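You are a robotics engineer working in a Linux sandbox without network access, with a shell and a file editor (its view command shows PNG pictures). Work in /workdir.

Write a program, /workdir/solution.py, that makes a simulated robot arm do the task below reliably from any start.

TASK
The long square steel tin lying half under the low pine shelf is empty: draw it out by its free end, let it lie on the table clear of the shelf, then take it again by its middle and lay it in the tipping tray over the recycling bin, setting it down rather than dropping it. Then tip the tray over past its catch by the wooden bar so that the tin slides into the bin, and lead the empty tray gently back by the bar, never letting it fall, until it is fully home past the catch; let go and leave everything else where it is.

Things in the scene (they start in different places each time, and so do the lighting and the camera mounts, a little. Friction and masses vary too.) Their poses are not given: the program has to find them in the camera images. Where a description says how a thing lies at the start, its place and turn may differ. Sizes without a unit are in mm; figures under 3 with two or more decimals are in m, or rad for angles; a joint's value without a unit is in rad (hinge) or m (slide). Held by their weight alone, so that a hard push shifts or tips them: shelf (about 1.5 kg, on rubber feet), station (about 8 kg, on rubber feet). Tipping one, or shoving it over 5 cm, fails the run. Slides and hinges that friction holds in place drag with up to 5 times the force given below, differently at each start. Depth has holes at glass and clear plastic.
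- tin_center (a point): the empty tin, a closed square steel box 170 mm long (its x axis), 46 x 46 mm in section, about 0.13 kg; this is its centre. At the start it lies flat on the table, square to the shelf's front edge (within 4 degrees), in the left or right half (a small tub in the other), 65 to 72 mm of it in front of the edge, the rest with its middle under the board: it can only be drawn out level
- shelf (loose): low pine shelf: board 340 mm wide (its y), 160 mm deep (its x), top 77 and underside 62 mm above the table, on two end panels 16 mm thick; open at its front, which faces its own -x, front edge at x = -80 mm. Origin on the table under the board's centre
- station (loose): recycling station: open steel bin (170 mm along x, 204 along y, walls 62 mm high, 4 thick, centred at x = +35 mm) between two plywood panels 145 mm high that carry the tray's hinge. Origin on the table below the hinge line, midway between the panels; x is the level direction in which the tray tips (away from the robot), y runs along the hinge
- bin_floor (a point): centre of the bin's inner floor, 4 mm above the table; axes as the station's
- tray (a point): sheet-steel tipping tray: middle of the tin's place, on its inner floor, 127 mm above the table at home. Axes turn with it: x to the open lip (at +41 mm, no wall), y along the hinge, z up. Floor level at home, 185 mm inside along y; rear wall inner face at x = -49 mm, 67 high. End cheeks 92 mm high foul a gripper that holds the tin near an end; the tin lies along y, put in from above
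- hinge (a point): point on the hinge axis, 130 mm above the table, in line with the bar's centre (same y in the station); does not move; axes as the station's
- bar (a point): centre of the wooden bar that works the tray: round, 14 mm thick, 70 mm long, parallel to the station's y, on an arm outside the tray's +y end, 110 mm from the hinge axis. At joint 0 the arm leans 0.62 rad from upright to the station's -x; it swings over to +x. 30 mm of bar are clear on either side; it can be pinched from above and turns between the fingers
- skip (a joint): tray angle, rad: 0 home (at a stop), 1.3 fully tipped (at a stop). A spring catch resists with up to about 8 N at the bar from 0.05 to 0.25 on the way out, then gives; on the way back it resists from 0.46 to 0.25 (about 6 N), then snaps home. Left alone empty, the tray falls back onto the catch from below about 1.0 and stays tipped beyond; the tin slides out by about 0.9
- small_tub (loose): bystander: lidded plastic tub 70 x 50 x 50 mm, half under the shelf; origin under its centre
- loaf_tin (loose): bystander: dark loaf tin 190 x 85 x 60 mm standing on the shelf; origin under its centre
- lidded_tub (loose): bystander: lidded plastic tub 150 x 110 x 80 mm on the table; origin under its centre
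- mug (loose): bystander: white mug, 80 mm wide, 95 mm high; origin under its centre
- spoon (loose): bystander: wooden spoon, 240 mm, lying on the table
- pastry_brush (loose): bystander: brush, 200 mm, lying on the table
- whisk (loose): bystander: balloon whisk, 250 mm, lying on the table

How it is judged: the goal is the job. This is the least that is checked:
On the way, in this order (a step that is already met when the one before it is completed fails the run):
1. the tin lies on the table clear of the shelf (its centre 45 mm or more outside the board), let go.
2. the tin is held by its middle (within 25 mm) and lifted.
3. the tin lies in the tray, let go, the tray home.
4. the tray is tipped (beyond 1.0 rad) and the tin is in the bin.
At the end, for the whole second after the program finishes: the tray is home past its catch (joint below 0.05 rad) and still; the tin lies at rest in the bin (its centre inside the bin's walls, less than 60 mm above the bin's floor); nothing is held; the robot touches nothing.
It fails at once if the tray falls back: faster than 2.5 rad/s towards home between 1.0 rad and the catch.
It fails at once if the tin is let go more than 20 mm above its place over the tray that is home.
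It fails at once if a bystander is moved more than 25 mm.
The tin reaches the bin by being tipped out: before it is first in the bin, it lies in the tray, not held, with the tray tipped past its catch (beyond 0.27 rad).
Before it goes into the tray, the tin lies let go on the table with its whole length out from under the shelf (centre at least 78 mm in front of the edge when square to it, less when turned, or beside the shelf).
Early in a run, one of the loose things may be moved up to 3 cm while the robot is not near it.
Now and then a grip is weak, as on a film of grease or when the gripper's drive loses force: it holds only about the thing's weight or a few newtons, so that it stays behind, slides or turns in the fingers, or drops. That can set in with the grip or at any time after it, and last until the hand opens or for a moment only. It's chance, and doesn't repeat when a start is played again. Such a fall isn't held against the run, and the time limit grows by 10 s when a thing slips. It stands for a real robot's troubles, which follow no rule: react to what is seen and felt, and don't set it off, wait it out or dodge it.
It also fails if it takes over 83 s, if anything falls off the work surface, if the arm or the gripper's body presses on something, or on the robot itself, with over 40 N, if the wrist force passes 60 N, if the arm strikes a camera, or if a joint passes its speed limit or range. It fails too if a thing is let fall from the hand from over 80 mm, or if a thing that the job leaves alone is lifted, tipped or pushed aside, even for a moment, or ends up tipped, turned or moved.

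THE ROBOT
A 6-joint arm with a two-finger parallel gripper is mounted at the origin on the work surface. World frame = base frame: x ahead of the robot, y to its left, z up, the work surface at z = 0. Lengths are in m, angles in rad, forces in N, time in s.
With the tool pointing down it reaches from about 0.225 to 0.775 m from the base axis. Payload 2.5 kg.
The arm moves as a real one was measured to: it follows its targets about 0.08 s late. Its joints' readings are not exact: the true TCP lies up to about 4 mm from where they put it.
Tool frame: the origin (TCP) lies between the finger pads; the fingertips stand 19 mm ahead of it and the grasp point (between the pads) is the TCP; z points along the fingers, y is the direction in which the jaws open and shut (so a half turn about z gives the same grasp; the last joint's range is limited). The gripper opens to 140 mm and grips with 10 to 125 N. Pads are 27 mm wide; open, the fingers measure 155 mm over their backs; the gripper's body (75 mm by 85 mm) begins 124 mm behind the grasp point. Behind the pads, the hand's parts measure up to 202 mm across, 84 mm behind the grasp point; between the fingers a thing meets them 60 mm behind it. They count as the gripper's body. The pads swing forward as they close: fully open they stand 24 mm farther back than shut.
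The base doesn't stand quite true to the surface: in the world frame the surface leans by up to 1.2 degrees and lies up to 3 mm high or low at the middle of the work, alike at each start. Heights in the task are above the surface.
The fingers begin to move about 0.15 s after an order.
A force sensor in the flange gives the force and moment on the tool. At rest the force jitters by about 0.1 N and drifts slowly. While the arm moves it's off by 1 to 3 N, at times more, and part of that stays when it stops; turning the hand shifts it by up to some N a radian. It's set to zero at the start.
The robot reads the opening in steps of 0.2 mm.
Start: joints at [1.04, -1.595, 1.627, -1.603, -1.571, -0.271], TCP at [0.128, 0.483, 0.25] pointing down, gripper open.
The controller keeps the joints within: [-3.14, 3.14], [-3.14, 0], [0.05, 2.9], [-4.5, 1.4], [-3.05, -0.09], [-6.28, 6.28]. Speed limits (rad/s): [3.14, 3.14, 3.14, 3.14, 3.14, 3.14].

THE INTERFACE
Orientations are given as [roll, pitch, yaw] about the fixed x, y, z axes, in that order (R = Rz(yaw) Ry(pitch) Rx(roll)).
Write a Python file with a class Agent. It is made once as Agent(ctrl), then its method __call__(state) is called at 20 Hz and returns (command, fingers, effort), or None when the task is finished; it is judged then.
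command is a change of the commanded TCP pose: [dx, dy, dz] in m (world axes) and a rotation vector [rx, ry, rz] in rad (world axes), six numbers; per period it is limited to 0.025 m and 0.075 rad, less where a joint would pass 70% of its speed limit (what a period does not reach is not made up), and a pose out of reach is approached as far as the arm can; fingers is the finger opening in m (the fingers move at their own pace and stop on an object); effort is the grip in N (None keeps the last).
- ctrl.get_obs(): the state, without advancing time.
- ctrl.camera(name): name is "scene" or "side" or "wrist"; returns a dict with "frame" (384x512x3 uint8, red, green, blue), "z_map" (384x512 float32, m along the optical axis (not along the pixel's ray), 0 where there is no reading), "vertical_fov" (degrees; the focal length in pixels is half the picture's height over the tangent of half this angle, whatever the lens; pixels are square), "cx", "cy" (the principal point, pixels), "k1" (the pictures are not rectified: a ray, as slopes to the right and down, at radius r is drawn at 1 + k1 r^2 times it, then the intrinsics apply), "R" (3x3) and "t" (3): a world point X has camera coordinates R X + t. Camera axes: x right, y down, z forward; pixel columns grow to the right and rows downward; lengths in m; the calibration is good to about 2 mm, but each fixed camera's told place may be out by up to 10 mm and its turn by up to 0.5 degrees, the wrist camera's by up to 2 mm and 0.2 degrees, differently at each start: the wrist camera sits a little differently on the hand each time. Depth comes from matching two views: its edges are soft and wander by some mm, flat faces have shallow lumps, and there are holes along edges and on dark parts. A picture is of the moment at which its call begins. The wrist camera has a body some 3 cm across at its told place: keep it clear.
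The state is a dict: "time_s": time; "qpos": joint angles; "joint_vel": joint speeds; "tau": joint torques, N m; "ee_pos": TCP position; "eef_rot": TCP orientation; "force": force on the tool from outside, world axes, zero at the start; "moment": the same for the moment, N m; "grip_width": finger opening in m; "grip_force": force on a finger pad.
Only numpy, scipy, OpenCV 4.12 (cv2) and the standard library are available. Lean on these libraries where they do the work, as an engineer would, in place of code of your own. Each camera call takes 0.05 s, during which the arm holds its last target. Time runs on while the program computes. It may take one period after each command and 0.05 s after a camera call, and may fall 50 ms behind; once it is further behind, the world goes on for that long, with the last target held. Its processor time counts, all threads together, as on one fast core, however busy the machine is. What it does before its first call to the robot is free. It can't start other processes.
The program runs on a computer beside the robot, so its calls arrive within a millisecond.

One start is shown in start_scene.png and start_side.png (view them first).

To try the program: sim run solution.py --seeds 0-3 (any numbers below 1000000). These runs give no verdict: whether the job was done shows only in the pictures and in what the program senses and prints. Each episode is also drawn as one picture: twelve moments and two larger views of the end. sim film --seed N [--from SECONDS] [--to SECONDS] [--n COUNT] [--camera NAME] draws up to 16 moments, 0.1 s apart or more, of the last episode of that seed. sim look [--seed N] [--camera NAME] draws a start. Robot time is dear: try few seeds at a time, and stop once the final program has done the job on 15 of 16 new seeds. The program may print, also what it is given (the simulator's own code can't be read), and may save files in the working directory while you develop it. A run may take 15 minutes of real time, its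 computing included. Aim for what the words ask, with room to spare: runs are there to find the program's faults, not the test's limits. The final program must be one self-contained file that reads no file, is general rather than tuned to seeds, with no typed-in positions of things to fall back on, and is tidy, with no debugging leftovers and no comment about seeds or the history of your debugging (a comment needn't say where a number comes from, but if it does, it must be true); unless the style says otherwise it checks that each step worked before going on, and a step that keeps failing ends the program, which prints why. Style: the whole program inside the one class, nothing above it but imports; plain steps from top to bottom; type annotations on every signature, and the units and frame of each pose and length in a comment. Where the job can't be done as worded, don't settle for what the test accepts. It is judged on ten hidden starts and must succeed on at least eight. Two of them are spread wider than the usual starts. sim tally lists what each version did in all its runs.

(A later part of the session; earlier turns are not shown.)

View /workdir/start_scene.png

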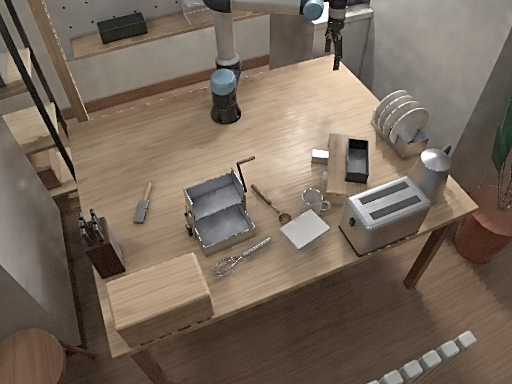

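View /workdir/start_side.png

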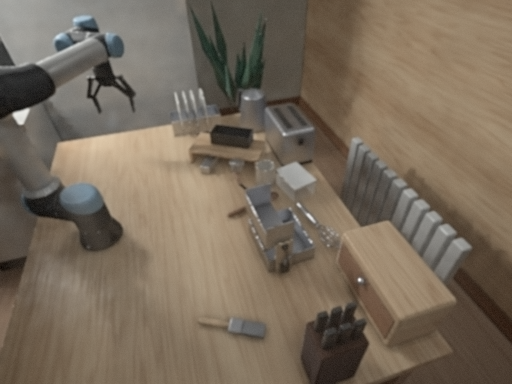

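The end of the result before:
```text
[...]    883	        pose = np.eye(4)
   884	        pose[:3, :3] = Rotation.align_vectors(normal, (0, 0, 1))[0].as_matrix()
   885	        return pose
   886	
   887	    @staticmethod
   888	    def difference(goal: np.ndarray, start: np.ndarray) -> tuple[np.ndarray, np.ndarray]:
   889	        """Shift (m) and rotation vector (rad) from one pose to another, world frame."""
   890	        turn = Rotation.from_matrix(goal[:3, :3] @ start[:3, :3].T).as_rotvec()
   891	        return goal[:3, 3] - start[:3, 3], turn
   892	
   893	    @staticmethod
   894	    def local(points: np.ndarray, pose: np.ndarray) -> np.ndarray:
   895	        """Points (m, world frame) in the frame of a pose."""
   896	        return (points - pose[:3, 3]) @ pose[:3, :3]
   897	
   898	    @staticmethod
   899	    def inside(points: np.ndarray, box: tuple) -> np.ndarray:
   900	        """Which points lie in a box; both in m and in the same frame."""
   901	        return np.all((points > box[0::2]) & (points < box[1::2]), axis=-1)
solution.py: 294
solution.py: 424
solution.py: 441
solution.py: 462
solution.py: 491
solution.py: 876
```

```bash
cd /workdir; sed -n 263,668p solution.py
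```

```text
        if not self.shows_tin_in_bin(view, self.station):
            # The scene camera sees under the tray, but places things only roughly.
            view = self.look("scene")
            station, _ = self.match(view, self.STATION_PATTERN, self.station, 0.06, 0.1, 0.006)
            if not self.shows_tin_in_bin(view, station):
                raise RuntimeError("the tin is not in the bin")

    # ---------------------------------------------------------------- handling

    def find_station(self) -> Steps:
        """Measures the station from above with the hand empty, and returns that view."""
        rough = self.station
        if rough is None:
            rough = self.spot("station", self.STATION_PATTERN)
        view = yield from self.look_at_station(rough)
        rough, _ = self.match(view, self.STATION_PATTERN, rough, 0.06, 0.2, 0.004)
        self.station = self.fit_station(view, rough)
        if abs(self.tray_angle(view)) > 0.05:
            raise RuntimeError("the tray is not home")
        return view

    def search_tin(self, view: View) -> Steps:
        """Finds the tin, in this view or round its last known place; returns a view from above."""
        x, y, _ = self.local(self.tin[:3, 3], self.station)  # m, station frame
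        lookouts = [self.station @ self.hand(x + dx, y + dy, 0.36, np.pi / 2)
                    for dx, dy in ((-0.12, -0.08), (0.0, 0.18), (0.15, -0.1), (-0.1, -0.25))]
        glimpse, _ = self.loose_tin(view)
        glimpse = self.tin if glimpse is None else glimpse
        for _ in range(7):
            overhead = glimpse is not None
            if overhead:
                lookouts.insert(0, self.levelled(glimpse, view) @ self.hand(0.0, 0.0, self.TRAVEL_Z))
            if not lookouts:
                break
            view = yield from self.look_from(lookouts.pop(0))
            glimpse, whole = self.loose_tin(view)
            if overhead and whole:
                self.tin = glimpse
                return view
        raise RuntimeError("the tin is not to be seen lying on its side")

    def take_tin(self, grasp: np.ndarray, view: View) -> Steps:
        """Comes down on the tin from above and closes with the tool at the pose `grasp`."""
        if not self.has_room(grasp, view):
            raise RuntimeError("there is no room for the hand round the tin")
        self.opening = self.ROUND_TIN
        yield from self.travel(grasp @ self.pose(0.0, 0.0, -0.09))
        yield from self.release(self.ROUND_TIN)
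        yield from self.move(grasp, speed=0.14, limit=10.0)
        yield from self.grip("tin", self.TIN_WIDTH, self.TIN_GRIP)
        self.carrying = True

    def check_hold(self, view: View) -> np.ndarray:
        """Returns the held tin's pose in the tool frame, provided it has not slipped much."""
        held = self.tin_in_hand(view)
        if held is None:
            raise RuntimeError("the tin is not seen in the hand")
        if abs(held[0, 3]) > 0.024 or held[2, 3] > 0.022 or abs(held[2, 0]) > 0.15:
            raise RuntimeError("the tin has shifted in the hand")
        return held

    def set_down(self, goal: np.ndarray, strict: bool = True) -> Steps:
        """Lowers the held tin until it is felt to rest, expected with the tool at pose `goal`.

        Touching well above the goal is an error if `strict`. A weak grip lets no touch be
        felt, so the descent also ends 5 mm below the goal.
        """
        down = -self.table[:3, 2]  # world frame
        start, rest = self.target, self.state["force"]
        depth = (goal[:3, 3] - start[:3, 3]) @ down  # m to go
        travel, speed = 0.0, 0.0  # m, m/s
        while travel < depth + 0.005:
            left = depth - travel
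            speed = min(speed + 0.02, np.clip(3.0 * (left - 0.002), 0.006, 0.08))
            travel += speed * self.PERIOD
            yield from self.command(self.pose(*(down * travel)) @ start)
            if left > 0.015 and self.load(rest) > 7.0:
                yield from self.halt()
                if strict:
                    raise RuntimeError("the tin met something on its way down")
                return
            if left > 0.015:
                rest = rest + 0.1 * (self.state["force"] - rest)
            elif (rest - self.state["force"]) @ down > 3.5:
                break
        yield from self.halt()

    def swing(self, start: float, end: float, unloaded: np.ndarray, rate: float = 0.55,
              limit: float = 28.0) -> Steps:
        """Leads the held bar between two tray angles (rad) at up to `rate` rad/s.

        Stops early if it meets `limit` N, and returns the angle it got to. `unloaded` is the
        force reading with the hand free (world frame).
        """
        rest = self.state["force"]
        x, _, z = self.local(self.target[:3, 3], self.station)  # m, station frame
        reach = np.hypot(x, z + self.BAR_DEPTH - self.HINGE_Z)  # m from the hinge axis
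        for share in self.ease(max(1.5 * abs(end - start) / rate, 0.3)):
            angle = start + share * (end - start)
            lean = self.BAR_LEAN + angle
            # Giving way along the arm keeps the hand from levering at the station.
            outward = self.station[:3, :3] @ (np.sin(lean), 0.0, np.cos(lean))
            push = (self.state["force"] - unloaded) @ outward  # N
            reach += 2.5e-5 * (push - np.clip(push, -2.0, 2.0))
            reach = np.clip(reach, self.BAR_ARM - 0.008, self.BAR_ARM + 0.008)
            yield from self.command(self.bar_grasp(angle, reach))
            if self.state["grip_width"] < self.BAR_WIDTH / 2:
                raise RuntimeError("the bar has left the fingers")
            if self.load(rest) > limit:
                yield from self.halt()
                return angle
        yield from self.wait(0.15)
        return end

    def bar_grasp(self, angle: float, reach: float = BAR_ARM) -> np.ndarray:
        """Tool pose on the bar at a tray angle (rad), `reach` m from the hinge axis."""
        lean = self.BAR_LEAN + angle
        x, z = reach * np.sin(lean), self.HINGE_Z + reach * np.cos(lean)  # m, station frame
        return self.station @ self.hand(x, self.BAR_Y, z - self.BAR_DEPTH, np.pi / 2)

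    def grip(self, name: str, width: float, effort: float) -> Steps:
        """Closes with `effort` N on a thing that should be `width` m wide."""
        self.opening, self.effort = 0.0, effort
        yield from self.wait(0.3)
        for _ in range(30):
            before = self.state["grip_width"]
            yield from self.wait(0.1)
            if abs(self.state["grip_width"] - before) < 0.0003:
                break
        if not self.holds(width):
            raise RuntimeError(f"the fingers missed the {name}")

    def release(self, opening: float) -> Steps:
        """Sets the fingers to `opening` m and waits for them."""
        self.carrying = False
        self.opening = opening
        for _ in range(30):
            if abs(self.state["grip_width"] - opening) < 0.002:
                break
            yield from self.wait(self.PERIOD)

    def holds(self, width: float) -> bool:
        """Whether the fingers stand `width` m apart."""
        return abs(self.state["grip_width"] - width) < 0.006

    # ---------------------------------------------------------------- keeping clear

    def plan_draw(self, views: list[View], grasp_x: float) -> list[np.ndarray]:
        """Poses of the tin, one per period, on a level way out from under the shelf.

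        The way is straight if there is room, and else shifts and swings aside. The tool holds
        the tin at `grasp_x` m in the tin frame. Places on the table are x + iy, m, shelf frame.
        """
        half_length, half_width = self.TIN_LENGTH / 2, self.TIN_WIDTH / 2  # m
        tin = np.linalg.inv(self.shelf) @ self.tin  # pose, shelf frame
        yaw = np.arctan2(tin[1, 0], tin[0, 0])
        rear = complex(*tin[:2, 3]) + half_length * np.exp(1j * yaw)

        # A way ends with a gap to the shelf (m), a shift of the tin's rear end (m) and a turn
        # (rad); its delay says how late along the way the tin shifts and turns.
        gap, shift, turn, delay = np.array(list(product(
            (0.022, 0.013), np.linspace(-0.06, 0.06, 7), np.linspace(-1.0, 1.0, 17), (0.7, 1.2, 2.5),
        ))).T[..., None]

        def ways(shares: np.ndarray) -> tuple[np.ndarray, np.ndarray]:
            """The tin's centre and its heading (rad, shelf frame), by way and by share of it."""
            pull = rear.real + gap + half_width * np.abs(np.sin(yaw + turn))  # m
            aside = shares**delay
            headings = yaw + turn * aside
            ends = rear - pull * shares + 1j * shift * aside
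            return ends - half_length * np.exp(1j * headings), headings

        seen, low = self.obstacles(views, tin)
        centres, headings = ways(np.linspace(0.0, 1.0, 15)[1:])
        outline = (-half_length, half_length, -half_width, half_width)
        room = self.clearance(low, outline, centres, headings)
        for x0, x1, y0, y1, _, z1 in self.HAND_ROOM:
            tall = seen[seen[:, 2] > half_width + self.GRASP_Z - z1 - 0.005]
            drawing = self.clearance(tall, (x0 + grasp_x, x1 + grasp_x, -y1, -y0), centres, headings)
            lifting = self.clearance(tall, (x0, x1, -y1, -y0), centres[:, -1:], headings[:, -1:])
            room = np.minimum(room, np.minimum(drawing, lifting))

        bother = 0.004 * np.abs(turn) + 0.03 * np.abs(shift) - 0.2 * gap  # m of room it is worth
        best = np.argmax(np.minimum(room, 0.016) - bother[:, 0])
        self.debug = (room[best], gap[best], shift[best], turn[best], delay[best])
        if room[best] < 0.003:
            raise RuntimeError("there is no room in front of the shelf")
        centres, headings = ways(self.ease(1.7 + 1.2 * delay[best, 0] * abs(turn[best, 0])))
        return [self.shelf @ self.pose(centre.real, centre.imag, tin[2, 3], heading)
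                for centre, heading in zip(centres[best], headings[best])]

    def obstacles(self, views: list[View], tin: np.ndarray) -> tuple[np.ndarray, np.ndarray]:
        """Points in the way of the hand, and those in the way of the tin, m, shelf frame.

        `tin` is the tin's pose in the shelf frame.
        """
        seen = np.concatenate([self.local(view.points[view.solid], self.levelled(self.shelf, view))
                               for view in views])
        seen = seen[seen[:, 2] > 0.005]
        seen = seen[~self.inside(self.local(seen, tin), (-0.093, 0.093, -0.031, 0.031, -0.03, 0.03))]
        low = [seen[~self.inside(seen, (-0.008, 0.17, -0.18, 0.18, 0.057, 0.3))]]

        # The board hides its end panels, and the tub in the half that the tin does not use.
        side = np.sign(tin[1, 3])
        x = np.arange(0.0, 0.16, 0.002)
        for y in (-0.17, -0.154, 0.154, 0.17, side * min(0.0, abs(tin[1, 3]) - 0.045)):
            low.append(np.column_stack([x, np.full_like(x, y), np.zeros_like(x)]))
        return seen, np.concatenate(low)

    @staticmethod
    def clearance(points: np.ndarray, outline: tuple, centres: np.ndarray,
                  headings: np.ndarray) -> np.ndarray:
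        """For each way, the least distance (m) from a moving rectangle's rim to any point.

        `outline` is (x from, x to, y from, y to), m, tin frame. The points (m), the tin's
        centres (x + iy, m) and its headings (rad) are in the shelf frame.
        """
        cell, size = 0.002, 500  # m, cells
        free = np.ones((size, size), np.uint8)
        cells = np.clip(np.round(points[:, :2] / cell).astype(int) + size // 2, 0, size - 1)
        free[cells[:, 0], cells[:, 1]] = 0
        distances = cv2.distanceTransform(free, cv2.DIST_L2, 5) * cell

        x0, x1, y0, y1 = outline
        corners = np.array([x0, x1, x1, x0]) + 1j * np.array([y0, y0, y1, y1])
        rim = np.concatenate([np.linspace(a, b, int(abs(b - a) / 0.008) + 1, endpoint=False)
                              for a, b in zip(corners, np.roll(corners, -1))])
        places = (centres[..., None] + np.exp(1j * headings)[..., None] * rim) / cell
        rows, columns = (np.round(part).astype(int) + size // 2 for part in (places.real, places.imag))
        return distances[rows, columns].min(axis=(1, 2))

    def has_room(self, grasp: np.ndarray, view: View) -> bool:
        """Whether the hand can come down to the tool pose `grasp` without meeting anything."""
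        camera = grasp @ self.pose(0.085, -0.02, -0.2)  # its place in the tool frame, m
        if min(np.hypot(*grasp[:2, 3]), np.hypot(*camera[:2, 3])) < 0.225:  # m from the base
            return False
        points = self.local(view.points[view.valid], grasp)
        return sum(self.inside(points, box).sum() for box in self.HAND_ROOM) < 30

    # ---------------------------------------------------------------- moving

    def look_at_station(self, station: np.ndarray) -> Steps:
        """Returns a view of the tray, the bin and the bar of a station at that pose."""
        return (yield from self.look_from(station @ self.hand(0.02, 0.07, 0.33, np.pi / 2)))

    def look_from(self, lookout: np.ndarray, opening: float = WIDE) -> Steps:
        """Returns the wrist view with the tool at pose `lookout`, fingers `opening` m apart."""
        yield from self.travel(self.within_reach(lookout), opening)
        yield from self.release(opening)
        return self.look("wrist")

    def travel(self, goal: np.ndarray, opening: float | None = None) -> Steps:
        """Takes the empty hand to a pose: up first, then across, then down.

        The fingers go to `opening` m, if that is given, once they are up.
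        """
        across = np.linalg.norm(goal[:2, 3] - self.target[:2, 3])  # m
        level = max(self.height(goal), self.height(self.target))  # m above the table
        level = min(level, self.TRAVEL_Z) if across < 0.13 else self.TRAVEL_Z
        yield from self.rise(level)
        self.opening = self.opening if opening is None else opening
        if across > 0.025 and level > self.height(goal):
            yield from self.glide(self.at_height(goal, level))
        yield from self.move(goal)

    def rise(self, height: float) -> Steps:
        """Goes straight up until the TCP is at least `height` m above the table."""
        if self.height(self.target) < height - 0.02:
            yield from self.glide(self.at_height(self.target, height), speed=0.33)

    def move(self, goal: np.ndarray, speed: float = 0.42, limit: float = 20.0) -> Steps:
        """Glides to a pose, comes to rest and makes up for any way that the arm has lost."""
        for _ in range(2):
            yield from self.glide(goal, speed, limit)
            yield from self.wait(0.2)
            shift, turn = self.difference(goal, self.tool())
            if np.linalg.norm(shift) < 0.003 and np.linalg.norm(turn) < 0.02:
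                return
            self.target = self.tool()
        raise RuntimeError("the arm does not reach its goal")

    def glide(self, goal: np.ndarray, speed: float = 0.42, limit: float = 20.0) -> Steps:
        """Moves the tool straight to a pose at up to `speed` m/s; stops if it meets `limit` N."""
        shift, turn = self.difference(goal, self.target)
        length, angle = np.linalg.norm(shift), np.linalg.norm(turn)  # m, rad
        path = []
        for share in self.ease(max(1.5 * length / speed, np.sqrt(4 * length), 1.4 * angle)):
            step = self.pose(*(self.target[:3, 3] + share * shift))
            step[:3, :3] = Rotation.from_rotvec(share * turn).as_matrix() @ self.target[:3, :3]
            path.append(step)
        yield from self.follow(path, limit)

    def follow(self, path: list[np.ndarray], limit: float) -> Steps:
        """Takes the tool through poses, one per period; stops if it meets `limit` N."""
        rest = self.state["force"]
        for step in path:
            yield from self.command(step)
            if self.load(rest) > limit:
                yield from self.halt()
                raise RuntimeError("the hand met something")

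    def halt(self) -> Steps:
        """Takes back the lead that the command has over the arm."""
        yield from self.command(self.tool())
        yield from self.wait(0.1)

    def wait(self, duration: float) -> Steps:
        """Holds still for `duration` s."""
        for _ in range(round(duration / self.PERIOD)):
            yield from self.command(self.target)

    def command(self, goal: np.ndarray) -> Steps:
        """Commands the tool pose `goal` for one period, and watches a carried tin."""
        change = np.concatenate(self.difference(goal, self.target))
        self.target = goal
        yield change, self.opening, self.effort
        if self.carrying and self.state["grip_width"] < self.TIN_WIDTH - 0.008:
            self.carrying = False
            self.tin = self.tool() @ self.hand(0.0, 0.0, 0.0)
            raise RuntimeError("the tin has slipped from the fingers")

    def ease(self, duration: float) -> np.ndarray:
        """Shares of a move of `duration` s, one per period, starting and ending at rest."""
        u = np.linspace(0.0, 1.0, int(np.ceil(duration / self.PERIOD)) + 1)[1:]
        return u * u * (3 - 2 * u)

    def load(self, rest: np.ndarray) -> float:
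        """Change of the wrist force from the reading `rest` (world frame), N."""
        return float(np.linalg.norm(self.state["force"] - rest))

    # ---------------------------------------------------------------- seeing

    def look(self, camera: str) -> View:
        """Takes a depth picture and finds the table in it."""
        shot = self.ctrl.camera(camera)
        depth = cv2.medianBlur(shot["z_map"], 5)  # m along the optical axis
        if camera not in self.rays:
            self.rays[camera] = self.pixel_rays(shot)
        points = ((self.rays[camera] * depth[..., None] - shot["t"]) @ shot["R"]).astype(np.float32)

        valid = depth > 0
        if camera == "wrist" and not self.carrying:
            own_hand = valid & (self.local(points, self.tool())[..., 2] < 0.02)
            valid &= cv2.dilate(own_hand.astype(np.uint8), np.ones((9, 9), np.uint8)) == 0
        smooth = cv2.GaussianBlur(points, (5, 5), 0)
        normals = np.cross(cv2.Sobel(smooth, -1, 1, 0), cv2.Sobel(smooth, -1, 0, 1))
        flat = valid & (np.abs(normals[..., 2]) > 0.8 * np.linalg.norm(normals, axis=2))
        jump = cv2.morphologyEx(depth, cv2.MORPH_GRADIENT, np.ones((7, 7), np.uint8))  # m
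        solid = flat | (valid & (jump < 0.025))

        table = self.fit_table(points[flat][::11])
        if camera == "wrist":
            self.table = table
        return self.View(table, -shot["t"] @ shot["R"], points, valid, flat, solid)

    @staticmethod
    def pixel_rays(shot: dict) -> np.ndarray:
        """Each pixel's ray in the camera frame, scaled to a depth of 1 m."""
        rows, columns = shot["z_map"].shape
        focal = rows / 2 / np.tan(np.radians(shot["vertical_fov"]) / 2)  # pixels
        lens = np.array([[focal, 0, shot["cx"]], [0, focal, shot["cy"]], [0, 0, 1]])
        pixels = np.dstack(np.meshgrid(np.arange(columns), np.arange(rows))).astype(np.float32)
        slopes = cv2.undistortPoints(pixels.reshape(-1, 1, 2), lens, (shot["k1"], 0, 0, 0))
        return cv2.convertPointsToHomogeneous(slopes).reshape(rows, columns, 3)

    def fit_table(self, points: np.ndarray) -> np.ndarray:
        """Pose of the table, from points (m, world frame) that lie mostly on it."""
        points = points[(np.abs(points[:, 2]) < 0.04) & (np.hypot(*points[:, :2].T) < 0.9)]
        if len(points) < 200:
            raise RuntimeError("the table is not in view")
        terms = np.column_stack([points[:, :2], np.ones(len(points))])
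        near = np.ones(len(points), bool)
        for band in (0.015, 0.008, 0.004, 0.003, 0.003):  # m
            plane = np.linalg.lstsq(terms[near], points[near, 2], rcond=None)[0]
            near = np.abs(points[:, 2] - terms @ plane) < band
        return self.pose(0.0, 0.0, plane[2]) @ self.tilt(np.array([-plane[0], -plane[1], 1.0]))

    def spot(self, name: str, pattern: tuple) -> np.ndarray:
        """Rough pose of a thing anywhere within reach, from a fixed camera."""
        for camera in ("scene", "side"):
            pose, score = self.match(self.look(camera), pattern, np.eye(4), 0.85, np.pi, 0.008)
            if score > 0.012:
                return pose
        raise RuntimeError(f"the {name} is not to be seen")

    def match(self, view: View, pattern: tuple, guess: np.ndarray, reach: float, turn: float,
              cell: float) -> tuple[np.ndarray, float]:
        """Best pose of a pattern within `reach` m and `turn` rad of the pose `guess`.

        The grid's cells are `cell` m wide. Also returns the weighted area matched, m^2.
        """
        frame = self.levelled(guess, view)
        points = self.local(view.points[view.valid], frame)
        points = points[np.hypot(*points[:, :2].T) < reach + 0.15]
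        layers = {box[4:]: points[(points[:, 2] > box[4]) & (points[:, 2] < box[5])]
                  for box, _ in pattern}
        span, middle = round(reach / cell), round((reach + 0.22) / cell)  # cells
        best, best_score = frame, -np.inf
        for yaw in np.arange(-turn, turn, cell / 0.09):
            turned = self.pose(0.0, 0.0, 0.0, yaw)
            sums = {}
            for heights, layer in layers.items():
                cells = np.floor(layer[:, :2] @ turned[:2, :2] / cell).astype(int) + middle
                grid = np.zeros((2 * middle, 2 * middle), np.uint8)
                grid[cells[:, 0], cells[:, 1]] = 1
                sums[heights] = cv2.integral(grid)
```

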